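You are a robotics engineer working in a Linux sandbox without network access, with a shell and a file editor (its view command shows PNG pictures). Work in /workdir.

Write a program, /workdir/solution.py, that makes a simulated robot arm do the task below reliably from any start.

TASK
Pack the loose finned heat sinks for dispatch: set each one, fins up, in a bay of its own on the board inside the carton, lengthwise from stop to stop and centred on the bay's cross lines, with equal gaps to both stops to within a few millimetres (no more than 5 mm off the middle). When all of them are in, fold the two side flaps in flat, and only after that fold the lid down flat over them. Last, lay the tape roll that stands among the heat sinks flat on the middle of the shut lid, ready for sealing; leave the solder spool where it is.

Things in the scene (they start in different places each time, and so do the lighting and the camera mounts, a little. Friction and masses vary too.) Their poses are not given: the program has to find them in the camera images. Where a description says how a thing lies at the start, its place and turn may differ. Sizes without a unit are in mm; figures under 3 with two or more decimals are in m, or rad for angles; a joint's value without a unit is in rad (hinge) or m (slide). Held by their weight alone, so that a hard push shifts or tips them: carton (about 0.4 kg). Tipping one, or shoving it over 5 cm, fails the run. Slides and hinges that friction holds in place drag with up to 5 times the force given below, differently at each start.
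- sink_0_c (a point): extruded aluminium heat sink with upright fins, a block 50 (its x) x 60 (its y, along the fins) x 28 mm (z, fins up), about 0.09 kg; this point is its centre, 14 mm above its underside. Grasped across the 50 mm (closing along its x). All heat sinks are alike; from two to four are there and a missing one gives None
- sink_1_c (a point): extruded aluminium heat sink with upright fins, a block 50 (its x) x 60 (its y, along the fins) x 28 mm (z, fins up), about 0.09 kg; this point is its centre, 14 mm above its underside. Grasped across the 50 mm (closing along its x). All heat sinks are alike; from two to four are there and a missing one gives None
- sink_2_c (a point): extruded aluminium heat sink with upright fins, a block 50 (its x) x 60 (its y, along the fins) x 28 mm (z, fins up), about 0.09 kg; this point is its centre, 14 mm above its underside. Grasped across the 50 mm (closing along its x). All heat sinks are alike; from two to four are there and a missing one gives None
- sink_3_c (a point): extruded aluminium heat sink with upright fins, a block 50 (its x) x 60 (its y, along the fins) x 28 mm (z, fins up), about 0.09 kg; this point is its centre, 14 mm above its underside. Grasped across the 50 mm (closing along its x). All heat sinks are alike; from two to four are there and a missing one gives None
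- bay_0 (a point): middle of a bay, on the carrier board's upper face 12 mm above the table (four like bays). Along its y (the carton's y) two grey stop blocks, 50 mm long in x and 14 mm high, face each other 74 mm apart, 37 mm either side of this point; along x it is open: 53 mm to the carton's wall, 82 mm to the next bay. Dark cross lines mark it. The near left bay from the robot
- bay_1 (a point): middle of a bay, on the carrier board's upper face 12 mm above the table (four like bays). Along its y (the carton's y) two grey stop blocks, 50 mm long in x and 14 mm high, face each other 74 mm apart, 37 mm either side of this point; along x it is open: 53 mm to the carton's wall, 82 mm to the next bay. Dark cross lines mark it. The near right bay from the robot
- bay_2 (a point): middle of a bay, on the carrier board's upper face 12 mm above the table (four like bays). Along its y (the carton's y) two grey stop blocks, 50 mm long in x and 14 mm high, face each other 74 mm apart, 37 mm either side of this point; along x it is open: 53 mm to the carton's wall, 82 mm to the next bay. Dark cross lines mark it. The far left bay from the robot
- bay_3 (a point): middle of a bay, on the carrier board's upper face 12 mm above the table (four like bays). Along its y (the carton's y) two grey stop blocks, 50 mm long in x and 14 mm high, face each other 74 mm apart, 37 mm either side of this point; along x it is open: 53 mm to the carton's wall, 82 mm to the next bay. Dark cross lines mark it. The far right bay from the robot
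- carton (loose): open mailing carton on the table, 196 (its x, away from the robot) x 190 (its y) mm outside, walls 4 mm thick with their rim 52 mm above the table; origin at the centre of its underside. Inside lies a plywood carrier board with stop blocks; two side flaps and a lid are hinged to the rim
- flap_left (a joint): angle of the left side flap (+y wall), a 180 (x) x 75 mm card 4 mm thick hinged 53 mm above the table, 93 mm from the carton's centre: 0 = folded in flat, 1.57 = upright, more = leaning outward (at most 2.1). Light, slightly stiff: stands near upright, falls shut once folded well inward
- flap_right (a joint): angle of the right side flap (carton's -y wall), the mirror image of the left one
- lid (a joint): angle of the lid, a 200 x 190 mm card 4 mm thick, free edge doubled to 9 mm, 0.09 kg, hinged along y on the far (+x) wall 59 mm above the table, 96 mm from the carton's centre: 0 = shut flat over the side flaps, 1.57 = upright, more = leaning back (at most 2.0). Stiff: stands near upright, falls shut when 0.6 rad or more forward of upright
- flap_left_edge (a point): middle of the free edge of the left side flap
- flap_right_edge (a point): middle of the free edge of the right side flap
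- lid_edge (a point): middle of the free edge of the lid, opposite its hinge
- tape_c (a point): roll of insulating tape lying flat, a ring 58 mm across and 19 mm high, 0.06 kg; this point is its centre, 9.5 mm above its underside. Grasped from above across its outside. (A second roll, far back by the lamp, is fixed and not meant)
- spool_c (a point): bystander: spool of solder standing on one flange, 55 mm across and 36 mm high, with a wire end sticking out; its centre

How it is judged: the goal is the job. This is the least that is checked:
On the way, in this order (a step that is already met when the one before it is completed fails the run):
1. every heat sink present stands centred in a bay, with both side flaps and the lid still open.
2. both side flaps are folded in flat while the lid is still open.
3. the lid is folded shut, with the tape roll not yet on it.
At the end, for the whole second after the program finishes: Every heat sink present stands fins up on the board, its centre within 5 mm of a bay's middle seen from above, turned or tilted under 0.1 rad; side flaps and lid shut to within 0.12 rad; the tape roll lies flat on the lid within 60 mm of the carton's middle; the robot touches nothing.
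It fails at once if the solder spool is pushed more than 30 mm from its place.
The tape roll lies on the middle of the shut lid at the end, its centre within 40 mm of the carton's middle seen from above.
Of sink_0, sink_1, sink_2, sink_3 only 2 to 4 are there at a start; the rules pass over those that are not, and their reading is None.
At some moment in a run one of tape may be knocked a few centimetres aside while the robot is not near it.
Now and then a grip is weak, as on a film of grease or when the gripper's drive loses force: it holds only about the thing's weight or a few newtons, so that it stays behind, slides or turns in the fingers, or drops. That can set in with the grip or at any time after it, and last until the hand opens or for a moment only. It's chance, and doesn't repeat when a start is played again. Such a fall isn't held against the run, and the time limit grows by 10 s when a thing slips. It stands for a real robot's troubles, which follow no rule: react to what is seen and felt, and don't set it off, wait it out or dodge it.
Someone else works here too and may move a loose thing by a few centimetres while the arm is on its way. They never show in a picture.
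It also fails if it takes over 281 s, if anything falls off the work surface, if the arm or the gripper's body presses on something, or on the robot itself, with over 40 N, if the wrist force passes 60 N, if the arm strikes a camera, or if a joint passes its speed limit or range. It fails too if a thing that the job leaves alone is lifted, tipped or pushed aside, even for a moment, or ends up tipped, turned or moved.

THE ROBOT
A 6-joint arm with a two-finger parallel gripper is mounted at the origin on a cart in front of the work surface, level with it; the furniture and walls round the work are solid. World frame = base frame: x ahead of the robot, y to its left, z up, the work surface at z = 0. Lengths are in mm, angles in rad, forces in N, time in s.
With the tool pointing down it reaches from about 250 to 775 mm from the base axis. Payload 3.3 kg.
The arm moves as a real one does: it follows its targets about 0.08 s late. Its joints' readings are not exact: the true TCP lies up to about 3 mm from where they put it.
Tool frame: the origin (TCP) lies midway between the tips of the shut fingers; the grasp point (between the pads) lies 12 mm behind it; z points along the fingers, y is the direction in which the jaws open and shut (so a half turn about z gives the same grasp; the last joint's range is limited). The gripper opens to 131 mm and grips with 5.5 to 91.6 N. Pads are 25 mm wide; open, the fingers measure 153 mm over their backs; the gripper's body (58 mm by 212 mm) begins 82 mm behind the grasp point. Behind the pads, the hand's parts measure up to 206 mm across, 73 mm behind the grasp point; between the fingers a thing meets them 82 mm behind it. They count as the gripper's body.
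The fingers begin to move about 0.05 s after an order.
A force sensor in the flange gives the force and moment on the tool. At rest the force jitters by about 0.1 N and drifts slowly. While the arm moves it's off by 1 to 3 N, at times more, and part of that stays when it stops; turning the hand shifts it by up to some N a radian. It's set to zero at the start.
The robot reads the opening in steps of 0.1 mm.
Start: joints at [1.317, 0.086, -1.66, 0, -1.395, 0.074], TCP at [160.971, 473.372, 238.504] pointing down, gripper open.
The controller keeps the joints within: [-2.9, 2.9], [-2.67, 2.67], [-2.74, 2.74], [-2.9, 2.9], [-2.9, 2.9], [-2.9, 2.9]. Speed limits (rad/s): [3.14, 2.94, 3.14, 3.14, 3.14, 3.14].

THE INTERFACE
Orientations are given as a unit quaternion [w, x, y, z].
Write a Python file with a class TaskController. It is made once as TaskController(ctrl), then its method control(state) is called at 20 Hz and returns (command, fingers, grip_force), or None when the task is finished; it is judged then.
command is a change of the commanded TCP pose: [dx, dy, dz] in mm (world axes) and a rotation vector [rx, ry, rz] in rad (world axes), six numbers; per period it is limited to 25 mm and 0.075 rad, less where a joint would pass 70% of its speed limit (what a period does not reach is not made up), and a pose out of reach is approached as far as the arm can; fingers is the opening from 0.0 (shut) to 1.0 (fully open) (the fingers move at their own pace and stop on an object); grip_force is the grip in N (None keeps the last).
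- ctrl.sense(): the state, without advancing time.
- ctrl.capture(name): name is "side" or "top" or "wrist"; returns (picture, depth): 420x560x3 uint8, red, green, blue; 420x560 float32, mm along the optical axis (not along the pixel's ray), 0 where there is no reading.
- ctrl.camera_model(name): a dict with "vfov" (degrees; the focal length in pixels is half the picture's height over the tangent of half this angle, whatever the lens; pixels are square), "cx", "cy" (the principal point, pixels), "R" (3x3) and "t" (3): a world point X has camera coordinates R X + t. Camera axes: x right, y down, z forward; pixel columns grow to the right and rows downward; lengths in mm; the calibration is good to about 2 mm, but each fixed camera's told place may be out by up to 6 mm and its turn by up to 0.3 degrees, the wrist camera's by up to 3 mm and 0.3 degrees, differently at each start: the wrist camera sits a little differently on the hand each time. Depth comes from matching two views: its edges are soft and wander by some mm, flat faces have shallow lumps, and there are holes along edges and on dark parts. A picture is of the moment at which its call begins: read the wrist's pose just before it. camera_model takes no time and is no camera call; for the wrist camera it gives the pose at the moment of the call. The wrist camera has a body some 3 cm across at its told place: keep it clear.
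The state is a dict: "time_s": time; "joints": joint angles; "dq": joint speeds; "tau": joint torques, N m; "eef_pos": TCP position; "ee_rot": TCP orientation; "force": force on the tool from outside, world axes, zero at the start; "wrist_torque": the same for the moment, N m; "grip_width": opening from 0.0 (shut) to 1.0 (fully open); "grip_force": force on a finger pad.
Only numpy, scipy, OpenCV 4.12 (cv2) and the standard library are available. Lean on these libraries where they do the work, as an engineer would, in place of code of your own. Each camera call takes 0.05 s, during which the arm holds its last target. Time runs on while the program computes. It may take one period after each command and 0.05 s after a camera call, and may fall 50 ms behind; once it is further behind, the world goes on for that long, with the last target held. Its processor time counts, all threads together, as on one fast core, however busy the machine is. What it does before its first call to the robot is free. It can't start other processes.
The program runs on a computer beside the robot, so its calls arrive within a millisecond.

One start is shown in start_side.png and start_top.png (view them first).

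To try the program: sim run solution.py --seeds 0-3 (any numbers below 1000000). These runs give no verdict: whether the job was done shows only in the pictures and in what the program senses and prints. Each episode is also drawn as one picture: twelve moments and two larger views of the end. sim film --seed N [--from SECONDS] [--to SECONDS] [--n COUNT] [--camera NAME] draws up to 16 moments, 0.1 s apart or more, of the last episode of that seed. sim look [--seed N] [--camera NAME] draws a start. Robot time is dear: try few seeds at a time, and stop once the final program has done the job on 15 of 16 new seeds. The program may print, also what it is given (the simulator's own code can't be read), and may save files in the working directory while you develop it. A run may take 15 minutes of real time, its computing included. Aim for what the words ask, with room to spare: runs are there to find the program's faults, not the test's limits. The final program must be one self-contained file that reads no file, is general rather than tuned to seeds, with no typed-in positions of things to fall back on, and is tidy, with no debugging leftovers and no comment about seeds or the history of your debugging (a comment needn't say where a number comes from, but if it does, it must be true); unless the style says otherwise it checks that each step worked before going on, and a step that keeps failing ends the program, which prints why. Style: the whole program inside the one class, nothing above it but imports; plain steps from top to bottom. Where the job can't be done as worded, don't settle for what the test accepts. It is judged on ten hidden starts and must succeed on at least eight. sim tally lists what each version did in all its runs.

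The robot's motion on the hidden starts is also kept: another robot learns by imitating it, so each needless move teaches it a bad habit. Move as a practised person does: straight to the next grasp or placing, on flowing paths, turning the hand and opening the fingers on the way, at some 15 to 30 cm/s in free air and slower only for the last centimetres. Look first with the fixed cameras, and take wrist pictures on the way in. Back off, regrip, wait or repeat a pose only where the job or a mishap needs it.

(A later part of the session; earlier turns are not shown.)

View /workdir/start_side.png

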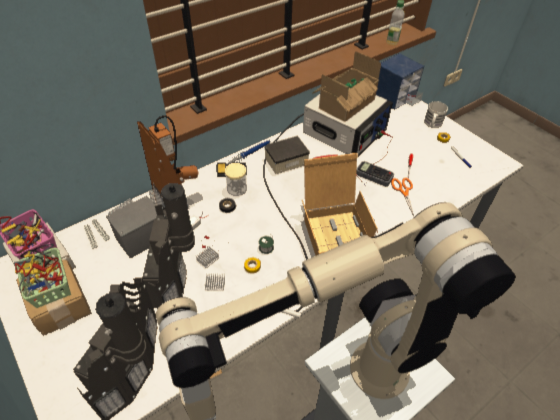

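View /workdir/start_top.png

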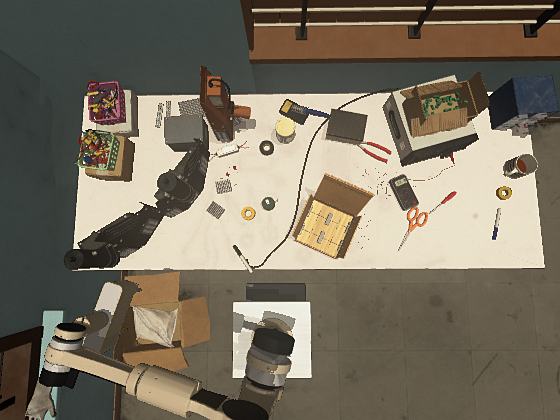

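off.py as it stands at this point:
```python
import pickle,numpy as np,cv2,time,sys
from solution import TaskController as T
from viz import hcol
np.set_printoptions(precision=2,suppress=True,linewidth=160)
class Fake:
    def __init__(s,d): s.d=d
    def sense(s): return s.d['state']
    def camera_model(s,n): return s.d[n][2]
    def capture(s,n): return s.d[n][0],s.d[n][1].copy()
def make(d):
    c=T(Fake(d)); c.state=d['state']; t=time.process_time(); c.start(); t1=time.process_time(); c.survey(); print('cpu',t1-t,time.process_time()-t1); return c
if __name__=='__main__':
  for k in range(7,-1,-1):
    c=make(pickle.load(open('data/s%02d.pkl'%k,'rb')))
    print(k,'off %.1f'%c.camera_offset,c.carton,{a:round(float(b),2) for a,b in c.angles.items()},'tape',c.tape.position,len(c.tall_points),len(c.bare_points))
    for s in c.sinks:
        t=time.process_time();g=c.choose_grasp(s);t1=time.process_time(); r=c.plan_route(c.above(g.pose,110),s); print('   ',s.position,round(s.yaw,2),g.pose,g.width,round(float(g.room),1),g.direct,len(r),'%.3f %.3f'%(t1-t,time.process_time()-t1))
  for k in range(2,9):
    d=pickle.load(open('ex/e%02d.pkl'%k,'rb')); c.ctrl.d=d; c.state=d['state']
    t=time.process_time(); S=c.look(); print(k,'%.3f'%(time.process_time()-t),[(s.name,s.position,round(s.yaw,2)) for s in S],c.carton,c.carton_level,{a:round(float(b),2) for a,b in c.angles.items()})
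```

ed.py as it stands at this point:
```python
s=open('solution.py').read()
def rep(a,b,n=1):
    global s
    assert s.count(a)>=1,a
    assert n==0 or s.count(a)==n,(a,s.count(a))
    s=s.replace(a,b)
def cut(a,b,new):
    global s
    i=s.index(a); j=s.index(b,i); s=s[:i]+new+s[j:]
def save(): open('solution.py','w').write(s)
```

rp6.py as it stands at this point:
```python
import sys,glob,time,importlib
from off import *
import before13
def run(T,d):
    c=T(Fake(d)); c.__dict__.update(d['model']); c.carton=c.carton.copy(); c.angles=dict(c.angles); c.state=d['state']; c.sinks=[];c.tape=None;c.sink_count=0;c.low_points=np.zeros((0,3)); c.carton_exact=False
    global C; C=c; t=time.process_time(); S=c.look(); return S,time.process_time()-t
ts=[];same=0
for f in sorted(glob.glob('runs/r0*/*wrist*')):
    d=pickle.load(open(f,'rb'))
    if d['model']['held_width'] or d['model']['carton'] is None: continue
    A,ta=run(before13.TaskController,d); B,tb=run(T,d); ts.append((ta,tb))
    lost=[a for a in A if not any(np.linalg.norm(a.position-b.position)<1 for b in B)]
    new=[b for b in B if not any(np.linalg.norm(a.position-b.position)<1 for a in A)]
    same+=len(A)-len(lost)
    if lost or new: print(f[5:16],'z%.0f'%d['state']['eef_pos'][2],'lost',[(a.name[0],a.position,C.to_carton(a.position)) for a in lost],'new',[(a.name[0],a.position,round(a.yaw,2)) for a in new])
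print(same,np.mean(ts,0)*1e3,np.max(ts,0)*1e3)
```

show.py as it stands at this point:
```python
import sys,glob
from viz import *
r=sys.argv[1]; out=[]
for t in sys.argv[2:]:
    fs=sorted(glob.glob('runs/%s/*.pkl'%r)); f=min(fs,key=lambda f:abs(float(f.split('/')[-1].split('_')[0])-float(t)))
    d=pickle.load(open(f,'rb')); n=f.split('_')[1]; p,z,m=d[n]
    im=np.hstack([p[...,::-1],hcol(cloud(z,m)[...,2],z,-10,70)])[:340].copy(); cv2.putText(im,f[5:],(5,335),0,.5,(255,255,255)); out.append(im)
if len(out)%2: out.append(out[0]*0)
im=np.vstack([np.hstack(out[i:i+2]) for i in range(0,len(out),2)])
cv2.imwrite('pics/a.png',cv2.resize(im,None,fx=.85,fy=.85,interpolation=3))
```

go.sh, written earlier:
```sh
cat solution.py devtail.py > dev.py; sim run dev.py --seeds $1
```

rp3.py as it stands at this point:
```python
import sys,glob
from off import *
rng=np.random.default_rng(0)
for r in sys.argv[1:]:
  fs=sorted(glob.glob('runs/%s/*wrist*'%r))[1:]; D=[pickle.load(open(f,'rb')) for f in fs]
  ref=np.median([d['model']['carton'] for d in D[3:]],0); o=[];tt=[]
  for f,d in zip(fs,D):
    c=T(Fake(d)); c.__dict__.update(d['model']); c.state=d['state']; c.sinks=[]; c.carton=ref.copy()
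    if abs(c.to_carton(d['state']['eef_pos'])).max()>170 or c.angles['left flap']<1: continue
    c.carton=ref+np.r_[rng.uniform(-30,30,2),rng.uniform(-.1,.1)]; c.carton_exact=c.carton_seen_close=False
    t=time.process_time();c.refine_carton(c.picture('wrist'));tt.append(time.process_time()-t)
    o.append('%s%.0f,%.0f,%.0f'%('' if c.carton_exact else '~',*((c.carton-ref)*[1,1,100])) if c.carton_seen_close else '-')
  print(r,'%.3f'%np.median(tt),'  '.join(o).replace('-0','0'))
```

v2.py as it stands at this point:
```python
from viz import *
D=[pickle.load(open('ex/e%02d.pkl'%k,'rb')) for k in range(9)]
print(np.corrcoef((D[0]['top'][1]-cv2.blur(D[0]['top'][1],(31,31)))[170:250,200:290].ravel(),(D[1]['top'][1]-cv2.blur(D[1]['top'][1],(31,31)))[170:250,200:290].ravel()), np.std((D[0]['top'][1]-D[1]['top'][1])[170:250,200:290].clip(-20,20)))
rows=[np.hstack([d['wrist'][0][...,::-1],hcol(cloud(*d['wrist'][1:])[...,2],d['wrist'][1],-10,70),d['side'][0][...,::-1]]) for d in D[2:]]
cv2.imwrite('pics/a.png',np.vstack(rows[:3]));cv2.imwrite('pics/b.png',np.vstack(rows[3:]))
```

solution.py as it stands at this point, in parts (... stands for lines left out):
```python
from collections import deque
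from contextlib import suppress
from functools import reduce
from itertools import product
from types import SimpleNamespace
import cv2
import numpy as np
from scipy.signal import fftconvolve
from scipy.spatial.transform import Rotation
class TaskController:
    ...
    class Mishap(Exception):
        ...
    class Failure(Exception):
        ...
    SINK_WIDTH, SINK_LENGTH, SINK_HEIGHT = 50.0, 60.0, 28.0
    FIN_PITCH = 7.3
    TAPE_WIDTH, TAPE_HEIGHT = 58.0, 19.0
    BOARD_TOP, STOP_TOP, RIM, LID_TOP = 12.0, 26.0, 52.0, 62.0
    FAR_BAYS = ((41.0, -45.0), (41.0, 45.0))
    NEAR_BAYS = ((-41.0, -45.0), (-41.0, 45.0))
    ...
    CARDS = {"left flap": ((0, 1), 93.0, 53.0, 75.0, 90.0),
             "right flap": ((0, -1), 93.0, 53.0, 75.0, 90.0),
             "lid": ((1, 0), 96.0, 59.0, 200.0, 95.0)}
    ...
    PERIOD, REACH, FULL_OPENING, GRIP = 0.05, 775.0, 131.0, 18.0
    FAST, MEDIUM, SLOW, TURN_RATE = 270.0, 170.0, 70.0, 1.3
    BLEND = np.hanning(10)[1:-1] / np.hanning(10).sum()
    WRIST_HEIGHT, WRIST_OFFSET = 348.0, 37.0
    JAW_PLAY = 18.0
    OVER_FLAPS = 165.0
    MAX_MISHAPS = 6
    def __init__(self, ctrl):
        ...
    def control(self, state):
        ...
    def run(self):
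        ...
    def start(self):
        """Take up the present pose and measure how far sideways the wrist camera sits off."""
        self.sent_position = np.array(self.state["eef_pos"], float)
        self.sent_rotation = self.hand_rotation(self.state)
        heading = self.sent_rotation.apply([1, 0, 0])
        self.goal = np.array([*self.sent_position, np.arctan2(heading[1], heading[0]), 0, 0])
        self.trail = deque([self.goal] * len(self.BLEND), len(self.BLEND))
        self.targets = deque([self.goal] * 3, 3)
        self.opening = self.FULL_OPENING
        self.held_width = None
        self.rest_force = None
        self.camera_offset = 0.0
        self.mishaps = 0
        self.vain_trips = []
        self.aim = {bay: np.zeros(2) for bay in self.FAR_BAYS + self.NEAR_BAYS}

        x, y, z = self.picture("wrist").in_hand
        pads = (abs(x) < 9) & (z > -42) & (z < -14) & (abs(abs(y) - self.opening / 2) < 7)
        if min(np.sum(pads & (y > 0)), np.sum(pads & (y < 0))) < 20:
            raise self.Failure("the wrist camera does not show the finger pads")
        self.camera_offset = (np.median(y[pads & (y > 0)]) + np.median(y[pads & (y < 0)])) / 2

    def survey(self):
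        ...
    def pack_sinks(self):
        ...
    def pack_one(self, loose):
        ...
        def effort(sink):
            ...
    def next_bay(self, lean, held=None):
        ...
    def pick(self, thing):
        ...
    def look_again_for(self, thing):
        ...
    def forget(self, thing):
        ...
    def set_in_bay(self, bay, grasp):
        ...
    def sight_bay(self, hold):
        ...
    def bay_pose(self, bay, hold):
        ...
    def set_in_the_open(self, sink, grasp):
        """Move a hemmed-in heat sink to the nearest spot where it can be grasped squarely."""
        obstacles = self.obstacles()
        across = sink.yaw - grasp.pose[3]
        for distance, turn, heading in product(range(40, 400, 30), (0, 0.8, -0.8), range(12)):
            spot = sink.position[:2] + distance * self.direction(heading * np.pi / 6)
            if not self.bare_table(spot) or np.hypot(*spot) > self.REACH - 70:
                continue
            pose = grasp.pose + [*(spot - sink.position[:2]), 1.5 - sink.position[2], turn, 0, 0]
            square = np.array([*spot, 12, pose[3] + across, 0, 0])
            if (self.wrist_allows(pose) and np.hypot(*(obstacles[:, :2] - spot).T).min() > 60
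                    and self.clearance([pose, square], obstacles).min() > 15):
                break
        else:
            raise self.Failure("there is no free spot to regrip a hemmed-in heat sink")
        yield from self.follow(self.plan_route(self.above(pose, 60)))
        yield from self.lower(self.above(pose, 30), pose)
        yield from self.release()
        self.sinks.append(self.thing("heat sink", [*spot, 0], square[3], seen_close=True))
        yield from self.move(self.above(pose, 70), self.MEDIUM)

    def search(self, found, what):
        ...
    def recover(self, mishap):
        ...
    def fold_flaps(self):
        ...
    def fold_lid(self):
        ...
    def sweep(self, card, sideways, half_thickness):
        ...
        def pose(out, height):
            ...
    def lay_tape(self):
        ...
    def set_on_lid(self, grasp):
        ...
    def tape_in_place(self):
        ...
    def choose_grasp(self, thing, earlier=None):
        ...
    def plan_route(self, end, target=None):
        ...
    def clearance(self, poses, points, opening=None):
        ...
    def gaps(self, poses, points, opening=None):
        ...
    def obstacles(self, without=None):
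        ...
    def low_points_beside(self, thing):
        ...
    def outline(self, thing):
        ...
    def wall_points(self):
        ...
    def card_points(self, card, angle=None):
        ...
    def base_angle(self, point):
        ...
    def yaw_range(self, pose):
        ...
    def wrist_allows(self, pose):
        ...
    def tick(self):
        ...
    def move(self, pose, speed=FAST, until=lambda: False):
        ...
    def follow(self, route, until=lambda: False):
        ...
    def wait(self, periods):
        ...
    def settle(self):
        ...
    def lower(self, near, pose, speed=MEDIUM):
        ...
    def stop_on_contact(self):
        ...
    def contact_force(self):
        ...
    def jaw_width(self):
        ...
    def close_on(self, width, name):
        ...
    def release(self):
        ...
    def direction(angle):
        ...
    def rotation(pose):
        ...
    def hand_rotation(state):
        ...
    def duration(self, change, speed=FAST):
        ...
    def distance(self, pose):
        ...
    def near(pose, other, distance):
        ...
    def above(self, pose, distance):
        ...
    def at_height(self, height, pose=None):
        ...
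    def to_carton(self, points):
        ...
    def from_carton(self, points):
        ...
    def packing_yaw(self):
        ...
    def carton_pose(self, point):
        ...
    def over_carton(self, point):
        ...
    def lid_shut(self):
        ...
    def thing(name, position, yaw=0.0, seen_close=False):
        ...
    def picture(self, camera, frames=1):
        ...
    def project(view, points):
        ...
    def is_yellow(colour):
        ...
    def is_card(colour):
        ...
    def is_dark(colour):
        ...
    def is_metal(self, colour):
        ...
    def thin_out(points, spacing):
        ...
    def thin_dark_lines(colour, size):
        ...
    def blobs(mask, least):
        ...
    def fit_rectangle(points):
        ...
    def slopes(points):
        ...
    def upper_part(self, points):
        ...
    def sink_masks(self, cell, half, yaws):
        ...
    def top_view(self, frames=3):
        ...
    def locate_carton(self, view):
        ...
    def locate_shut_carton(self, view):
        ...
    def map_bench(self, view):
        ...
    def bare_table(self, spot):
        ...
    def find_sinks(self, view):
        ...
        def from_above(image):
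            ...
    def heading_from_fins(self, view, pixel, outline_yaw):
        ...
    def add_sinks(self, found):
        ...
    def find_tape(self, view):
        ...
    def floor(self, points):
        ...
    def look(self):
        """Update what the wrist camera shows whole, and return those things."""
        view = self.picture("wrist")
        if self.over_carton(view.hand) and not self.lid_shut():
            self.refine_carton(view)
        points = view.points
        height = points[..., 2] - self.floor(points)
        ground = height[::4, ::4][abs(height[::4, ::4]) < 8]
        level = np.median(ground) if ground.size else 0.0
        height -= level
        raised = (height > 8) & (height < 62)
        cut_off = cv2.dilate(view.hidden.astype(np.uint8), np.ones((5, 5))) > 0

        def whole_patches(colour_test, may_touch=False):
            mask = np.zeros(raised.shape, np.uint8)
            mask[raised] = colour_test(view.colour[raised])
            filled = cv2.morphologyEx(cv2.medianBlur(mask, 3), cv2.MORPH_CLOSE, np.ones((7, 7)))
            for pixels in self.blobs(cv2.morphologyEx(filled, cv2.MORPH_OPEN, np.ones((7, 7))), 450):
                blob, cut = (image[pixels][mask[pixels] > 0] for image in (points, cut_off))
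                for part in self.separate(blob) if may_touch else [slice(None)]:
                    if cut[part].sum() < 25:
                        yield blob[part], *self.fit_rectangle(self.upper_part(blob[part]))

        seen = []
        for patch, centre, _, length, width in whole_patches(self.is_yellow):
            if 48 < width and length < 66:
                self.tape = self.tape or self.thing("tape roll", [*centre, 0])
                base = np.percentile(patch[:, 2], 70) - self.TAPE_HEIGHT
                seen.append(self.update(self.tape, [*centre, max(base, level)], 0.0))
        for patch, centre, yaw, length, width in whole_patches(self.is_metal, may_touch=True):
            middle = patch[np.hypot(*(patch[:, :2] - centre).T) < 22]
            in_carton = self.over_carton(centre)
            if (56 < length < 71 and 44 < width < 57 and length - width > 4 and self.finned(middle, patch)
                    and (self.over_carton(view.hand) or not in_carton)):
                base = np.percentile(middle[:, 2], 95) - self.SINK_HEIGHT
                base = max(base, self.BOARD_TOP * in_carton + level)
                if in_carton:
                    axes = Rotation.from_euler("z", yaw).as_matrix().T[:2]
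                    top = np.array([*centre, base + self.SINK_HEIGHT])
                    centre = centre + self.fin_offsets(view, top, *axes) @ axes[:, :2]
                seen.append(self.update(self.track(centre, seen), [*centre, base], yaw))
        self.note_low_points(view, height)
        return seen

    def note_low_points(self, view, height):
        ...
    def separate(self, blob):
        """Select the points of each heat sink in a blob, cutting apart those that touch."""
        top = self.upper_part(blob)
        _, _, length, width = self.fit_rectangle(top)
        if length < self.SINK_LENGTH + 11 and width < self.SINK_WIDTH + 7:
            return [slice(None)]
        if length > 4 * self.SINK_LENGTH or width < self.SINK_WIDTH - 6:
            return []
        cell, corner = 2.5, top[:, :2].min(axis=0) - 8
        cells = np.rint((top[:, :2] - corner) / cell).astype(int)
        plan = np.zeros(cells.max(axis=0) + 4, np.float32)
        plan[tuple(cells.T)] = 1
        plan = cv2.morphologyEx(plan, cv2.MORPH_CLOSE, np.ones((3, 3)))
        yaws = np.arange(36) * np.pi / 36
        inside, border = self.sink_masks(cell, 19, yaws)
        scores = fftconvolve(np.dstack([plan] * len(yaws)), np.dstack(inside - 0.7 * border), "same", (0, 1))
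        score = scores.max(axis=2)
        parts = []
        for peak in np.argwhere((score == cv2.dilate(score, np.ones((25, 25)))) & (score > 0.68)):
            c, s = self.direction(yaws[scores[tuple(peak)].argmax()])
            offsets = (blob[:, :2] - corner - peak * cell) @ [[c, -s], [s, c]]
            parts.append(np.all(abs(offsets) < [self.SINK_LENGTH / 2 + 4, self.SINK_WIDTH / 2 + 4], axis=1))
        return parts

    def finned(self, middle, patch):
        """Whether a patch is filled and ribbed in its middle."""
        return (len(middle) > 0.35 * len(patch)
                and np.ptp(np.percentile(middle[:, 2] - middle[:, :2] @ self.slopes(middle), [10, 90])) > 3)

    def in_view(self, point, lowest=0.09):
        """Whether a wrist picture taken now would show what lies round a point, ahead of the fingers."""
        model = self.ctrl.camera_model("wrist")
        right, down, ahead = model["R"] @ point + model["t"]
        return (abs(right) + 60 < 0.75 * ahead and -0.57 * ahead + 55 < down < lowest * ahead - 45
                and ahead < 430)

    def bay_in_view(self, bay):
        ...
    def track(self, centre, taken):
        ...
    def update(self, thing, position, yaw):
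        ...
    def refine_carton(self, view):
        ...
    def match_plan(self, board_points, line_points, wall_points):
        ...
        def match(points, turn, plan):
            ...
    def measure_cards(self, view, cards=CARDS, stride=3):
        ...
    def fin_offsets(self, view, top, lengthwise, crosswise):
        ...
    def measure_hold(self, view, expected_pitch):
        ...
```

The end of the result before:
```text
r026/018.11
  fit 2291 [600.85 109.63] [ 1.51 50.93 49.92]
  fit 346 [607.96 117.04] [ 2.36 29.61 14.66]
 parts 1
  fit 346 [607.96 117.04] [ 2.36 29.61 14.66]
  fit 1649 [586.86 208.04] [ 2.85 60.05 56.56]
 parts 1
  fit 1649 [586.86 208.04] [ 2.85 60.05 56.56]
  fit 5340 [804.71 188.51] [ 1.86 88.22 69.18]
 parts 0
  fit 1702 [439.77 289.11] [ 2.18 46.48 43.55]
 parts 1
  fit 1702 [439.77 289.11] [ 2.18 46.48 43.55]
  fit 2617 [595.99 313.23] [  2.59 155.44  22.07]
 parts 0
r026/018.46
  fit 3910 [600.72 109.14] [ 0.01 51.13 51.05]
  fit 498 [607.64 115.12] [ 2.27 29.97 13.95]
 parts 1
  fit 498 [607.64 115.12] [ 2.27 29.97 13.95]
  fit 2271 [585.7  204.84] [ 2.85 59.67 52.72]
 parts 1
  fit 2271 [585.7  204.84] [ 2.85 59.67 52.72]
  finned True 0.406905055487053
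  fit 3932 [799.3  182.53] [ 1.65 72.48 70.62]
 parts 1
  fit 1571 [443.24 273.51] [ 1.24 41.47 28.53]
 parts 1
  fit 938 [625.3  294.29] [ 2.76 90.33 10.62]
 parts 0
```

```bash
cd /workdir && cat > rp9.py <<'EOF'
import glob
from off import *
L=[]
for f in sorted(glob.glob('runs/r0[0-9][0-9]/*wrist*')):
    d=pickle.load(open(f,'rb'))
    if d['model']['held_width'] or d['model']['carton'] is None: continue
    c=T(Fake(d)); c.__dict__.update(d['model']); c.state=d['state']; c.sinks=[];c.tape=None;c.sink_count=0;c.low_points=np.zeros((0,3)); c.carton_exact=False
    R=[];up=c.upper_part
    def g(p):
        if sys._getframe(1).f_code.co_name=='whole_patches' and sys._getframe(1).f_locals['may_touch']: R.append(p)
        return up(p)
    c.upper_part=g; S=c.look()
    for p in R:
        ce,yaw,l,w=c.fit_rectangle(up(p))
        if 50<l<75 and 40<w<66:
            m=p[np.hypot(*(p[:,:2]-ce).T)<22]
            if len(m)<20: continue
            z=m[:,2]-m[:,:2]@c.slopes(m); z-=z.mean()
            a=abs(z@np.exp(2j*np.pi/7.3*m[:,:2]@c.direction(np.array([yaw,yaw+np.pi/2]))))/len(z)
            L.append((any(np.linalg.norm(s.position[:2]-ce)<6 for s in S),*a,l,w,len(m)/len(p),f[5:16],ce.round(),round(d['state']['eef_pos'][2])))
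ok=sorted([l for l in L if l[0]],key=lambda l:l[1])
print(len(ok)); 
for l in ok[:8]+sorted(ok,key=lambda l:l[5])[:4]+sorted(ok,key=lambda l:-l[4])[:6]+[l for l in L if not l[0] and not(l[1]>.5 and l[5]>.35 and 56<l[3]<71 and 44<l[4]<57 and l[3]-l[4]>4)]: print(l[0],np.array(l[1:6]),*l[6:])
EOF
python3 rp9.py
```

```text
669
True [ 0.51  0.09 60.74 54.47  0.45] r024/031.15 [565. -87.] 126
True [ 0.56  0.01 59.73 46.56  0.42] r000/020.48 [451. 276.] 129
True [ 0.57  0.02 59.95 46.4   0.44] r018/008.98 [550.  17.] 120
True [ 0.59  0.01 59.95 47.46  0.43] r013/018.52 [559. 212.] 73
True [ 0.59  0.02 60.09 46.23  0.42] r028/000.83 [366. 341.] 239
True [ 0.61  0.04 60.06 46.5   0.44] r027/002.25 [637.   2.] 183
True [ 0.61  0.02 59.99 46.39  0.43] r021/001.21 [396. 235.] 200
True [ 0.62  0.01 60.08 46.54  0.43] r023/001.35 [396. 235.] 200
True [ 1.26  0.02 58.77 46.58  0.38] r020/017.04 [ 504. -300.] 113
True [ 1.48  0.01 59.63 46.37  0.39] r020/016.69 [ 504. -299.] 156
True [ 1.06  0.04 62.09 46.69  0.39] r019/036.51 [ 482. -193.] 165
True [ 1.18  0.01 60.55 46.8   0.39] r019/042.31 [ 482. -196.] 103
True [ 0.51  0.09 60.74 54.47  0.45] r024/031.15 [565. -87.] 126
True [ 2.27  0.07 59.44 54.36  0.45] r024/031.50 [565. -87.] 77
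True [ 1.67  0.06 61.49 53.9   0.4 ] r017/008.72 [675. 178.] 64
True [ 2.    0.12 61.   53.86  0.46] r023/030.86 [627. 150.] 71
True [ 2.15  0.11 61.66 53.85  0.45] r023/030.46 [627. 150.] 124
True [ 1.96  0.06 60.96 52.89  0.47] r005/000.70 [368. 343.] 239
False [ 0.04  0.18 54.73 54.43  0.49] r000/012.12 [798.  20.] 166
False [ 0.12  0.08 53.1  51.77  0.54] r000/012.72 [796.  19.] 112
False [ 1.23  0.02 53.72 48.31  0.5 ] r000/031.98 [ 456. -272.] 231
False [ 0.01  0.01 53.92 48.15  0.45] r001/017.39 [ 630. -543.] 92
False [ 0.01  0.02 62.11 44.62  0.53] r002/019.11 [ 481. -179.] 120
False [ 0.01  0.01 53.87 49.83  0.44] r005/016.35 [ 630. -543.] 100
False [ 0.09  0.11 54.13 53.83  0.51] r006/027.17 [795.  15.] 117
False [ 0.02  0.03 62.3  51.81  0.43] r007/036.59 [ 446. -324.] 121
False [ 0.02  0.01 52.66 48.62  0.46] r008/016.40 [ 631. -542.] 101
False [ 0.15  0.15 50.05 49.57  0.68] r009/011.25 [796.  20.] 121
False [ 0.06  0.04 54.97 51.53  0.52] r009/020.05 [797.  20.] 120
False [ 0.06  0.04 55.88 52.75  0.49] r009/020.40 [797.  20.] 74
False [ 0.02  0.01 61.82 52.5   0.44] r011/038.83 [ 330. -289.] 129
False [ 0.01  0.01 63.   51.94  0.44] r011/038.83 [ 446. -324.] 129
False [ 0.01  0.01 54.25 49.07  0.39] r012/008.45 [ 630. -545.] 99
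False [ 0.18  0.13 50.21 48.9   0.71] r012/009.80 [795.  21.] 124
False [ 0.13  0.05 55.76 52.36  0.51] r012/016.25 [797.  20.] 124
False [ 0.1   0.02 55.73 52.41  0.5 ] r012/016.60 [797.  19.] 76
False [ 0.02  0.01 54.02 49.16  0.42] r013/008.47 [ 630. -542.] 99
False [ 0.01  0.02 53.2  47.06  0.46] r013/031.82 [ 630. -543.] 135
False [ 0.01  0.01 54.74 48.05  0.4 ] r013/032.22 [ 630. -543.] 80
False [ 0.02  0.   53.23 49.08  0.47] r013/036.47 [ 630. -543.] 96
False [ 0.16  0.18 55.47 54.74  0.47] r014/010.03 [798.  17.] 124
False [ 0.01  0.02 53.67 50.38  0.42] r018/018.13 [ 625. -547.] 102
False [ 0.01  0.02 56.05 41.71  0.52] r019/007.16 [ 410. -266.] 176
False [ 0.01  0.02 53.83 44.76  0.51] r019/014.66 [ 393. -267.] 167
False [ 0.03  0.01 53.52 44.2   0.52] r019/015.21 [ 393. -267.] 145
False [ 0.01  0.01 54.62 44.84  0.52] r019/016.61 [ 393. -267.] 165
False [ 0.    0.02 53.43 44.32  0.51] r019/017.21 [ 394. -268.] 153
False [ 0.    0.01 53.96 45.21  0.51] r019/017.56 [ 393. -269.] 105
False [ 0.01  0.01 54.6  45.47  0.48] r019/022.41 [ 479. -200.] 96
False [ 0.01  0.01 53.84 45.    0.47] r019/022.71 [ 479. -199.] 155
False [ 0.02  0.01 54.85 44.57  0.47] r019/023.46 [ 480. -200.] 165
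False [ 0.14  0.04 56.67 54.51  0.39] r020/005.34 [797.  17.] 124
False [ 0.22  0.03 57.01 56.48  0.39] r020/005.69 [797.  17.] 77
False [ 0.    0.01 54.5  44.35  0.49] r020/009.29 [ 498. -302.] 178
False [ 0.13  0.13 56.89 56.3   0.37] r020/010.74 [798.  17.] 124
False [ 0.11  0.1  56.34 56.03  0.41] r020/011.09 [798.  16.] 77
False [ 0.25  0.02 52.93 46.42  0.41] r022/007.83 [ 509. -214.] 233
False [ 0.79  0.03 53.6  46.96  0.54] r024/013.25 [ 507. -291.] 101
False [ 0.16  0.05 56.43 54.77  0.4 ] r024/024.65 [797.  17.] 125
False [ 0.16  0.04 57.5  55.61  0.39] r024/025.00 [797.  17.] 77
False [ 0.25  0.02 53.73 43.6   0.58] r024/029.20 [570. -84.] 232
False [ 0.12  0.13 56.1  55.93  0.39] r024/031.15 [798.  17.] 126
False [ 0.19  0.16 56.32 56.23  0.4 ] r024/031.50 [798.  17.] 77
False [ 0.95  0.05 54.19 47.7   0.56] r024/042.80 [ 507. -299.] 96
False [ 0.9   0.   54.03 47.26  0.54] r024/042.80 [ 433. -265.] 96
False [ 0.02  0.01 63.6  52.9   0.42] r024/055.20 [ 521. -317.] 129
False [ 0.01  0.01 51.13 48.88  0.45] r024/058.40 [ 449. -165.] 102
False [ 0.01  0.01 51.72 50.1   0.44] r024/058.40 [ 483. -178.] 102
False [ 0.02  0.01 58.26 42.16  0.45] r024/058.40 [ 460. -231.] 102
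False [ 0.    0.   55.14 48.09  0.43] r026/008.46 [ 630. -543.] 102
False [ 0.24  0.22 56.37 55.85  0.39] r026/009.91 [799.  17.] 143
False [ 0.19  0.05 56.34 54.91  0.4 ] r026/010.31 [799.  18.] 125
False [ 0.21  0.07 56.25 55.62  0.4 ] r026/010.66 [799.  17.] 78
False [ 1.47  0.05 60.05 56.56  0.36] r026/018.11 [587. 208.] 114
False [ 0.08  0.08 55.4  51.15  0.54] r027/003.65 [795.  21.] 127
False [ 0.23  0.04 55.75 53.34  0.49] r027/004.05 [796.  19.] 70
False [ 0.01  0.01 53.5  46.63  0.47] r027/009.35 [ 631. -542.] 101
False [ 1.6   0.03 53.61 48.32  0.57] r027/027.30 [ 521. -352.] 97
False [ 1.71  0.04 52.92 48.28  0.58] r027/027.30 [ 447. -314.] 97
```

```bash
cd /workdir && cp solution.py before13.py && cat > p20.py <<'EOF'
from ed import *
cut('''    def finned(''','''    def in_view''','''    def finned(self, middle, yaw):
        """Whether heights rise and fall at the fins' pitch along this heading."""
        heights = middle[:, 2] - middle[:, :2] @ self.slopes(middle)
        wave = np.exp(2j * np.pi / self.FIN_PITCH * middle[:, :2] @ self.direction(yaw))
        return abs(np.mean((heights - heights.mean()) * wave)) > 0.35

''')
rep('''            if (56 < length < 71 and 44 < width < 57 and length - width > 4 and self.finned(middle, patch)
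                    and (self.over_carton(view.hand) or not in_carton)):''','''            if (56 < length < 71 and 44 < width < 60 and len(middle) > 0.3 * len(patch)
                    and self.finned(middle, yaw) and (self.over_carton(view.hand) or not in_carton)):''')
rep('width < self.SINK_WIDTH + 7:\n            return [slice','width < self.SINK_WIDTH + 10:\n            return [slice')
rep('''        level = np.median(ground) if ground.size else 0.0
        height -= level
''','''        level = self.table_level = np.median(ground) if ground.size else self.table_level
        height -= level
''')
rep('''        self.camera_offset = 0.0
''','''        self.camera_offset = 0.0
        self.table_level = 0.0
''')
rep('''        across = sink.yaw - grasp.pose[3]
''','''        across = sink.yaw - grasp.pose[3]
        rise = self.table_level + 1.5 - sink.position[2]
''')
rep('1.5 - sink.position[2], turn, 0, 0]','rise, turn, 0, 0]')
save()
EOF
python3 p20.py; python3 rp6.py; awk 'length>115{print FILENAME": "FNR": "length}' solution.py; md5sum solution.py
```

```text
r026/018.11 z114 lost [] new [('h', array([586.86, 208.04,   2.9 ]), np.float64(2.85))]
859 [129.76  86.82] [443.69 241.11]
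24841daddb52983e7018e4023a6bf977  solution.py
```

```bash
cd /workdir && sh go.sh 19-23
```

```text
seed 19: ran (32.07 s, 0.17 s of it while the program computed)
  peaks (forces smoothed over 0.04 s; joint_speed as a share of its limit): {'wrist_N': 3.92, 'joint_speed': 0.35}; upsets: ['tape knocked at 8.7 s']
  printed:
    runs/r029
    Done: heat sinks packed, carton shut, tape roll on the lid.
    n 2 err [array([ 0.78,  1.17, -0.  ]), array([-1.29,  0.68,  0.01])] tape [-0.33  1.88] [-0.   -0.01  0.03]
seed 20: ran (30.99 s, 0.14 s of it while the program computed)
  peaks (forces smoothed over 0.04 s; joint_speed as a share of its limit): {'wrist_N': 3.85, 'joint_speed': 0.3}; upsets: ['sink_0 was moved 26 mm at 2.4 s']
  printed:
    runs/r032
    Done: heat sinks packed, carton shut, tape roll on the lid.
    n 2 err [array([1.18, 1.87, 0.02]), array([0.93, 0.53, 0.01])] tape [0.99 0.52] [ 0.01 -0.    0.01]
seed 21: ran (31.61 s, 0.11 s of it while the program computed)
  peaks (forces smoothed over 0.04 s; joint_speed as a share of its limit): {'wrist_N': 3.75, 'joint_speed': 0.38}
  printed:
    runs/r031
    Done: heat sinks packed, carton shut, tape roll on the lid.
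    n 2 err [array([-0.15,  0.4 , -0.  ]), array([-0.01,  0.34,  0.01])] tape [-1.57 -0.28] [0.01 0.   0.04]
seed 22: ran (32.23 s, 0.23 s of it while the program computed)
  peaks (forces smoothed over 0.04 s; joint_speed as a share of its limit): {'wrist_N': 3.67, 'joint_speed': 0.31}
  printed:
    runs/r030
    Done: heat sinks packed, carton shut, tape roll on the lid.
    n 2 err [array([ 1.1 , -0.15,  0.01]), array([ 0.77,  1.07, -0.01])] tape [-0.12  1.98] [ 0.01 -0.    0.01]
seed 23: ran (29.77 s, 0.07 s of it while the program computed)
  peaks (forces smoothed over 0.04 s; joint_speed as a share of its limit): {'wrist_N': 3.81, 'joint_speed': 0.31}; upsets: ['sink_0 was moved 27 mm at 2.0 s']
  printed:
    runs/r033
    Done: heat sinks packed, carton shut, tape roll on the lid.
    n 2 err [array([0.89, 1.19, 0.  ]), array([ 1.44,  1.49, -0.01])] tape [-0.27  0.78] [0.02 0.   0.01]
seed 19 drawn, picture: /workdir/pics/film_43_19.png
seed 20 drawn, picture: /workdir/pics/film_43_20.png
seed 21 drawn, picture: /workdir/pics/film_43_21.png
seed 22 drawn, picture: /workdir/pics/film_43_22.png
seed 23 drawn, picture: /workdir/pics/film_43_23.png
5 run
```

```bash
cd /workdir && cat > ends.py <<'EOF'
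import sys,glob,cv2,numpy as np,pickle
# per seed: end top view, end wrist view, last wrist picture of the open carton
rows=[]
for a in sys.argv[1:]:
    seed,r=a.split(':'); f=sorted(glob.glob('pics/film_*_%s.png'%seed),key=lambda f:int(f.split('_')[1]))[-1]; im=cv2.imread(f)[675:]
    top=cv2.resize(im[90:340,690:1090],(480,300)); w=cv2.resize(im[:375,:600],(480,300))
    for p in sorted(glob.glob('runs/%s/*wrist*'%r)):
        d=pickle.load(open(p,'rb'))
        if d['model']['angles'] and d['model']['angles']['left flap']>1 and d['state']['eef_pos'][1]<-100 and d['state']['eef_pos'][2]<170 and not d['model']['held_width']: last=d['wrist'][0]
    row=np.vstack([top,cv2.resize(last[:350,:,::-1],(480,300)),w]); cv2.putText(row,seed,(5,25),0,.9,(0,255,255),2); rows.append(row)
im=np.hstack(rows); cv2.imwrite('pics/a.png',im if len(rows)<5 else cv2.resize(im,None,fx=2000/im.shape[1],fy=2000/im.shape[1],interpolation=3))
EOF
python3 ends.py 19:r029 20:r032 21:r031 22:r030 23:r033
```

View /workdir/pics/a.png

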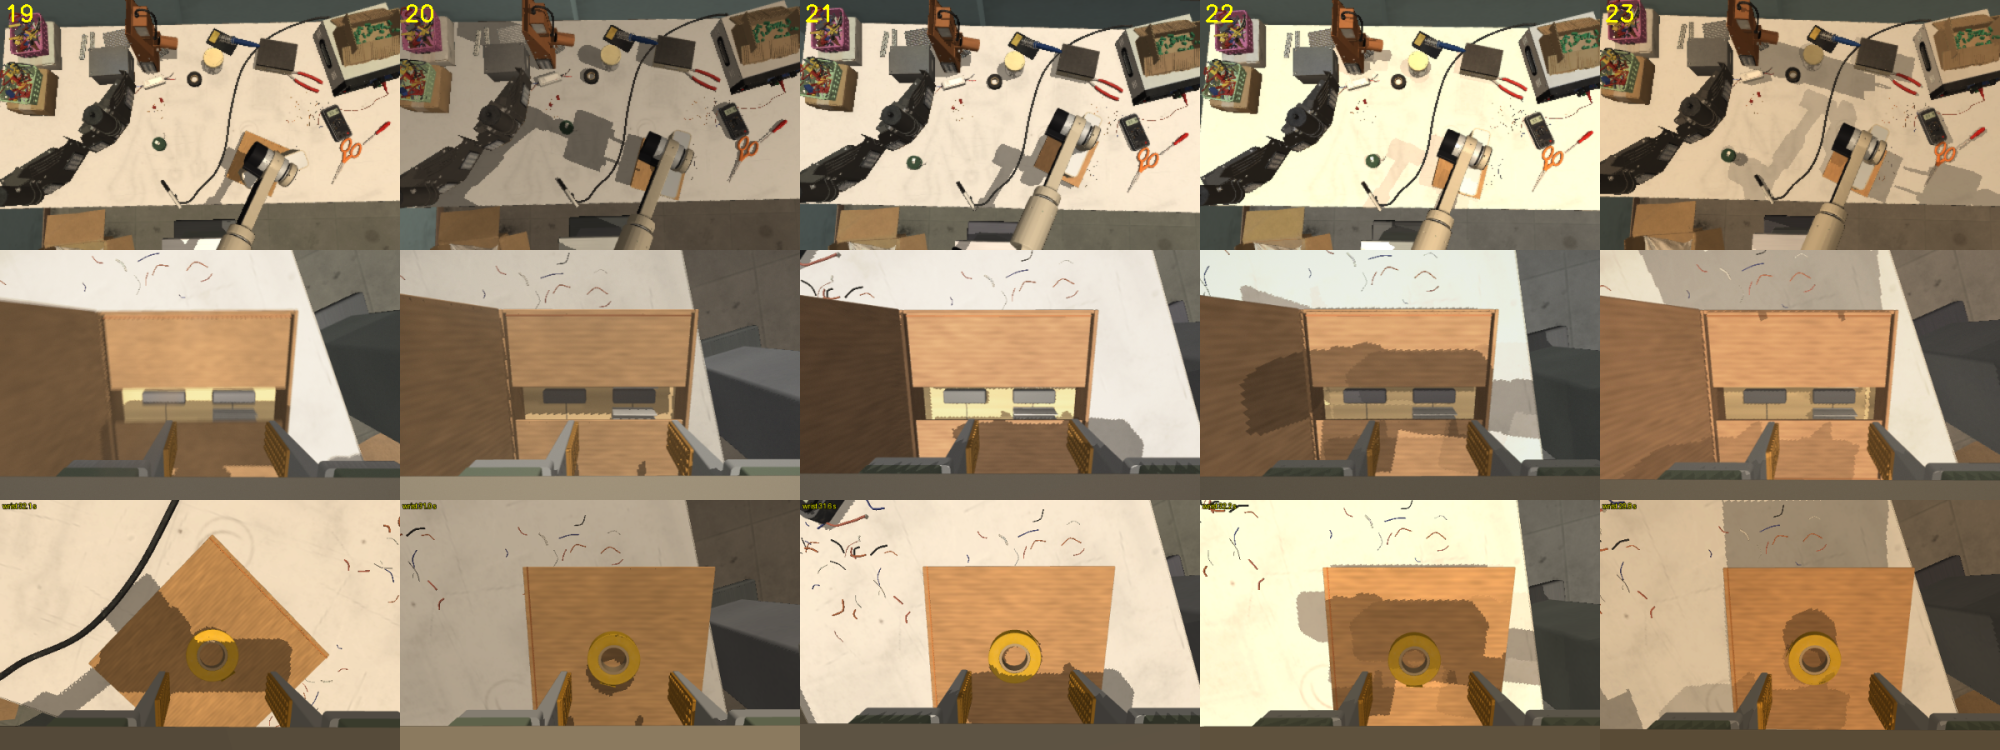

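```bash
cd /workdir && sh go.sh 24-28
```

```text
seed 24: ran (36.49 s, 0.54 s of it while the program computed)
  peaks (forces smoothed over 0.04 s; joint_speed as a share of its limit): {'wrist_N': 3.8, 'joint_speed': 0.35}; upsets: ['carton was moved 35 mm at 9.2 s']
  printed:
    runs/r035
    5.6 s: the load slipped out of the fingers
    Done: heat sinks packed, carton shut, tape roll on the lid.
    n 2 err [array([ 1.53,  0.58, -0.  ]), array([1.08, 0.93, 0.01])] tape [-0.16 -0.3 ] [ 0.   -0.    0.01]
seed 25: ran (42.25 s, 0.25 s of it while the program computed)
  peaks (forces smoothed over 0.04 s; joint_speed as a share of its limit): {'wrist_N': 3.72, 'joint_speed': 0.42}
  printed:
    runs/r034
    Done: heat sinks packed, carton shut, tape roll on the lid.
    n 3 err [array([ 0.3 ,  1.17, -0.01]), array([ 0.93, -0.39, -0.  ]), array([1.04, 1.01, 0.01])] tape [0.02 1.6 ] [-0.   -0.01  0.04]
seed 26: ran (32.2 s)
  peaks (forces smoothed over 0.04 s; joint_speed as a share of its limit): {'wrist_N': 3.74, 'joint_speed': 0.33}; upsets: ['tape knocked at 16.7 s']
  printed:
    runs/r037
    Done: heat sinks packed, carton shut, tape roll on the lid.
    n 2 err [array([-0.9 ,  0.58,  0.03]), array([-1.11,  0.87,  0.01])] tape [ 0.25 -0.44] [-0.01 -0.02  0.04]
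seed 27: ran (57.62 s, 0.72 s of it while the program computed)
  peaks (forces smoothed over 0.04 s; joint_speed as a share of its limit): {'wrist_N': 7.02, 'joint_speed': 0.5}; upsets: ['sink_0 was moved 32 mm at 3.0 s']
  printed:
    runs/r036
    Done: heat sinks packed, carton shut, tape roll on the lid.
    n 4 err [array([-0.39,  0.57, -0.01]), array([0.16, 0.2 , 0.01]), array([ 0.33, -2.98, -0.  ]), array([0.26, 0.86, 0.01])] tape [-0.46  1.89] [-0.01 -0.02  0.03]
seed 28: ran (32.82 s, 0.12 s of it while the program computed)
  peaks (forces smoothed over 0.04 s; joint_speed as a share of its limit): {'wrist_N': 3.74, 'joint_speed': 0.34}
  printed:
    runs/r038
    Done: heat sinks packed, carton shut, tape roll on the lid.
    n 2 err [array([ 0.18,  0.67, -0.01]), array([ 1.61,  0.04, -0.02])] tape [-0.52 -0.18] [0.   0.   0.01]
seed 24 drawn, picture: /workdir/pics/film_48_24.png
seed 25 drawn, picture: /workdir/pics/film_48_25.png
seed 26 drawn, picture: /workdir/pics/film_48_26.png
seed 27 drawn, picture: /workdir/pics/film_48_27.png
seed 28 drawn, picture: /workdir/pics/film_48_28.png
5 run
```

```bash
cd /workdir && grep -E "hold|release|picked|MISHAP|carton|look" runs/r036/log.txt | awk '$1>20&&$1<46' | sed 's/array//g;s/np.float64//g' | cut -c1-330; sed -i "s/d\['state'\]\['eef_pos'\]\[2\]<170/d['state']['eef_pos'][2]<130/" ends.py; python3 ends.py 24:r035 25:r034 26:r037 27:r036 28:r038
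```

View /workdir/pics/a.png

```text
20.12 look [424.6  353.74 120.54] [('h', ([431.63, 366.58,  -1.56]), 0.29, None, '')]
20.52 look [430.97 365.96  67.66] [('h', ([432.11, 366.4 ,  -1.36]), 0.29, None, '')]
22.02 picked namespace(pose=([432.11, 366.4 ,  10.64,   0.29,   0.  ,  -0.17]), height=12, width=50.0, direct=True, cost=(3.094510807748872), room=(20.531021118164062))
24.52 carton True [ 424.59 -360.37] -0.366 -1.2
24.52 hold namespace(centre=([ 1.17,  0.  , -1.54]), pitch=(0.17), roll=0.0)
25.32 carton True [ 424.59 -360.37] -0.366 -1.2
25.32 hold namespace(centre=([ 1.12,  0.  , -1.54]), pitch=(0.17), roll=0.0)
26.32 release [ 370.5  -386.93   24.27   -1.94    0.     -0.17] [ 0.43 -0.15  0.75] [-5.16  3.3   6.72]
27.12 carton True [ 424.59 -360.37] -0.366 -1.2
27.12 look [ 369.95 -377.87   93.28] [('h', ([ 371.22, -387.54,   10.25]), 1.22, (-41.0, -45.0), ([-40.11, -44.47]))]
29.47 look [618.97 117.49 120.56] [('h', ([636.94, 133.9 ,  -1.14]), 2.01, None, '')]
29.82 look [631.71 129.59  73.32] [('h', ([636.93, 133.53,  -0.97]), 2.01, None, '')]
31.62 picked namespace(pose=([636.93, 133.53,  11.03,   0.44,   0.  ,  -0.17]), height=12, width=60.0, direct=False, cost=(13.253300855638466), room=(16.860427856445312))
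33.47 release [498.37  53.53  12.53   0.44   0.    -0.17] [ 0.89 -0.58  0.75] [-1.43 -1.24 -0.86]
35.52 look [497.33  56.32 122.05] [('h', ([496.77,  54.16,  -1.54]), 2.02, None, '')]
35.92 look [497.78  55.67  68.  ] [('h', ([497.27,  53.85,  -1.36]), 2.01, None, '')]
37.42 picked namespace(pose=([497.27,  53.85,  10.64,  -1.13,   0.  ,   0.  ]), height=12, width=50.0, direct=True, cost=(0.8436258562662249), room=(25.854995727539062))
38.72 carton True [ 424.59 -360.37] -0.366 -1.2
38.72 hold namespace(centre=([ 1.23,  0.  , -1.79]), pitch=(-0.0), roll=0.0)
39.37 carton True [ 425.75 -356.76] -0.367 -1.0
39.37 hold namespace(centre=([ 1.33,  0.  , -1.77]), pitch=(-0.0), roll=0.0)
40.37 release [ 404.07 -298.81   24.45   -1.94    0.      0.  ] [0.2  0.31 0.23] [-4.01  1.61 -0.65]
41.17 carton True [ 425.82 -357.2 ] -0.366 -0.3
41.17 look [ 402.79 -297.5    94.96] [('h', ([ 447.84, -413.21,   11.67]), 1.21, (41.0, -45.0), ([ 40.61, -44.43])), ('h', ([ 370.67, -387.44,   11.  ]), 1.21, (-41.0, -45.0), ([-40.67, -47.98])), ('h', ([ 404.19, -299.8 ,   11.  ]), 1.2, (-41.0, 45.0), ([-40.74,  45.86]))]
```

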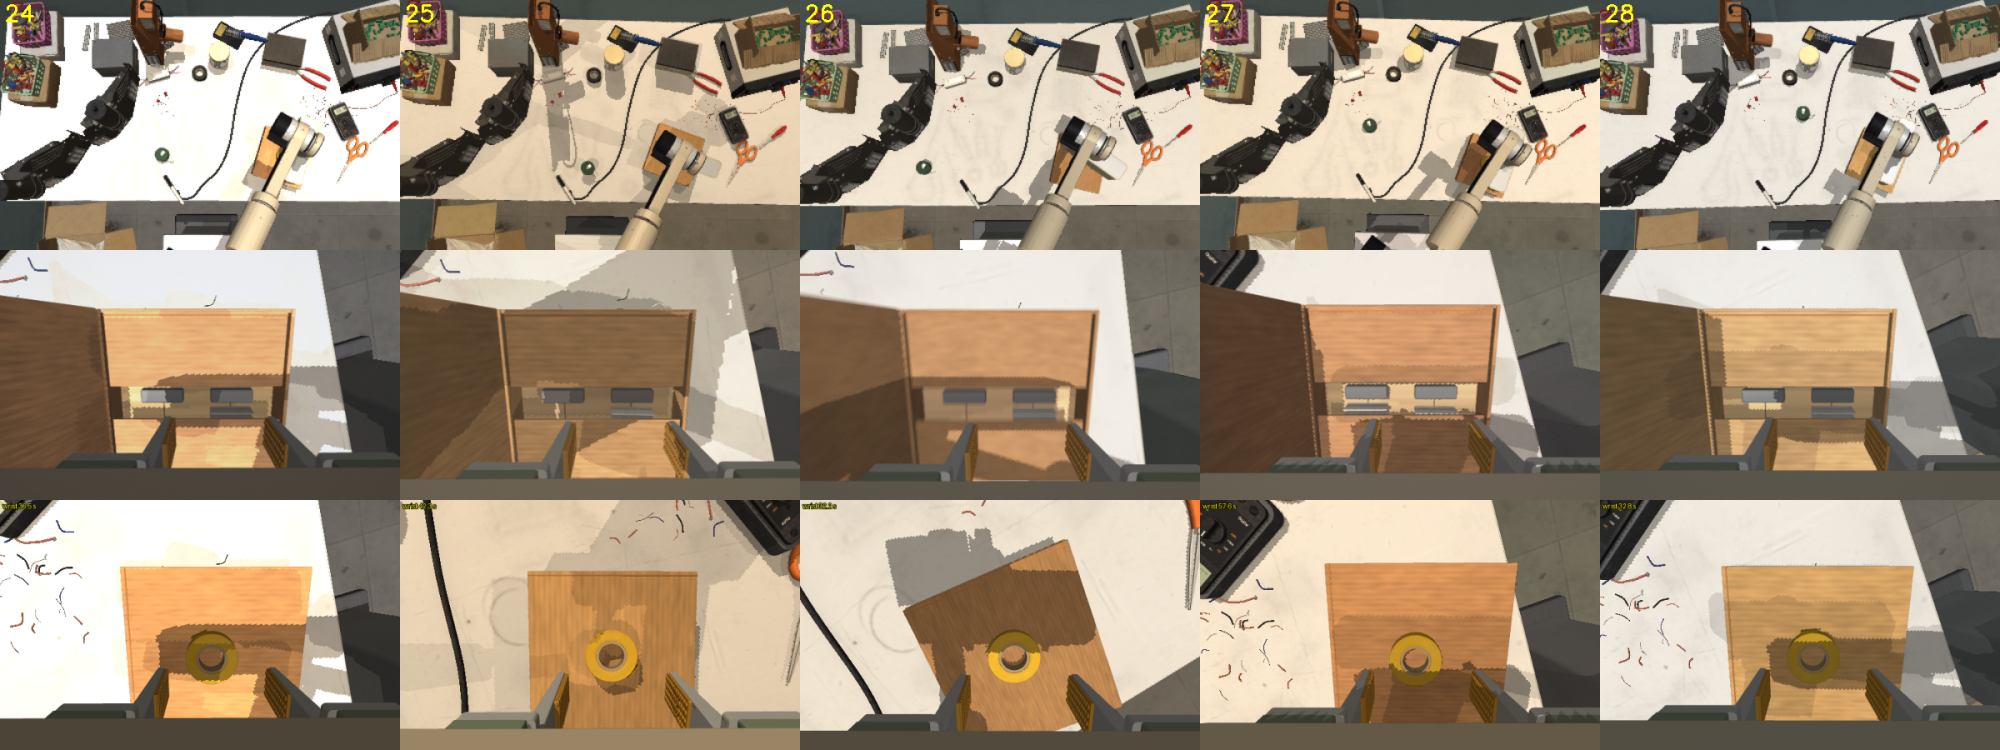

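```bash
cd /workdir && grep -E "hold|release|carton" runs/r036/log.txt | awk '$1<20' | sed 's/array//g;s/np.float64//g' | cut -c1-130; python3 show.py r036 16.9 24.52 25.32 27.12; cat rp3.py
```

View /workdir/pics/a.png

```text
7.06 carton True [ 424.45 -359.65] -0.365 -1.7
7.06 hold namespace(centre=([ 1.24,  0.  , -1.82]), pitch=(-0.0), roll=0.0)
7.71 carton True [ 425.96 -360.08] -0.365 -0.9
7.71 hold namespace(centre=([ 1.18,  0.  , -1.73]), pitch=(-0.0), roll=0.0)
8.66 release [ 446.22 -414.75   33.     -1.94    0.38    0.  ] [-0.02  0.28  0.24] [-3.47  1.4  -1.51]
9.46 carton True [ 425.97 -360.42] -0.366 -0.8
14.87 carton True [ 423.3  -359.56] -0.365 -1.6
14.87 hold namespace(centre=([ 1.25,  0.  , -1.86]), pitch=(-0.0), roll=0.0)
15.52 carton True [ 424.73 -360.  ] -0.366 -1.1
15.52 hold namespace(centre=([ 1.31,  0.  , -1.8 ]), pitch=(-0.0), roll=0.0)
16.47 release [ 477.25 -330.52   32.7    -1.94    0.38    0.  ] [-0.1  -0.6   0.35] [-4.41  1.62 -1.33]
17.27 carton True [ 424.59 -360.37] -0.366 -1.2
import sys,glob
from off import *
rng=np.random.default_rng(0)
for r in sys.argv[1:]:
  fs=sorted(glob.glob('runs/%s/*wrist*'%r))[1:]; D=[pickle.load(open(f,'rb')) for f in fs]
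  ref=np.median([d['model']['carton'] for d in D[3:]],0); o=[];tt=[]
  for f,d in zip(fs,D):
    c=T(Fake(d)); c.__dict__.update(d['model']); c.state=d['state']; c.sinks=[]; c.carton=ref.copy()
    if abs(c.to_carton(d['state']['eef_pos'])).max()>170 or c.angles['left flap']<1: continue
    c.carton=ref+np.r_[rng.uniform(-30,30,2),rng.uniform(-.1,.1)]; c.carton_exact=c.carton_seen_close=False
    t=time.process_time();c.refine_carton(c.picture('wrist'));tt.append(time.process_time()-t)
    o.append('%s%.0f,%.0f,%.0f'%('' if c.carton_exact else '~',*((c.carton-ref)*[1,1,100])) if c.carton_seen_close else '-')
  print(r,'%.3f'%np.median(tt),'  '.join(o).replace('-0','0'))
```

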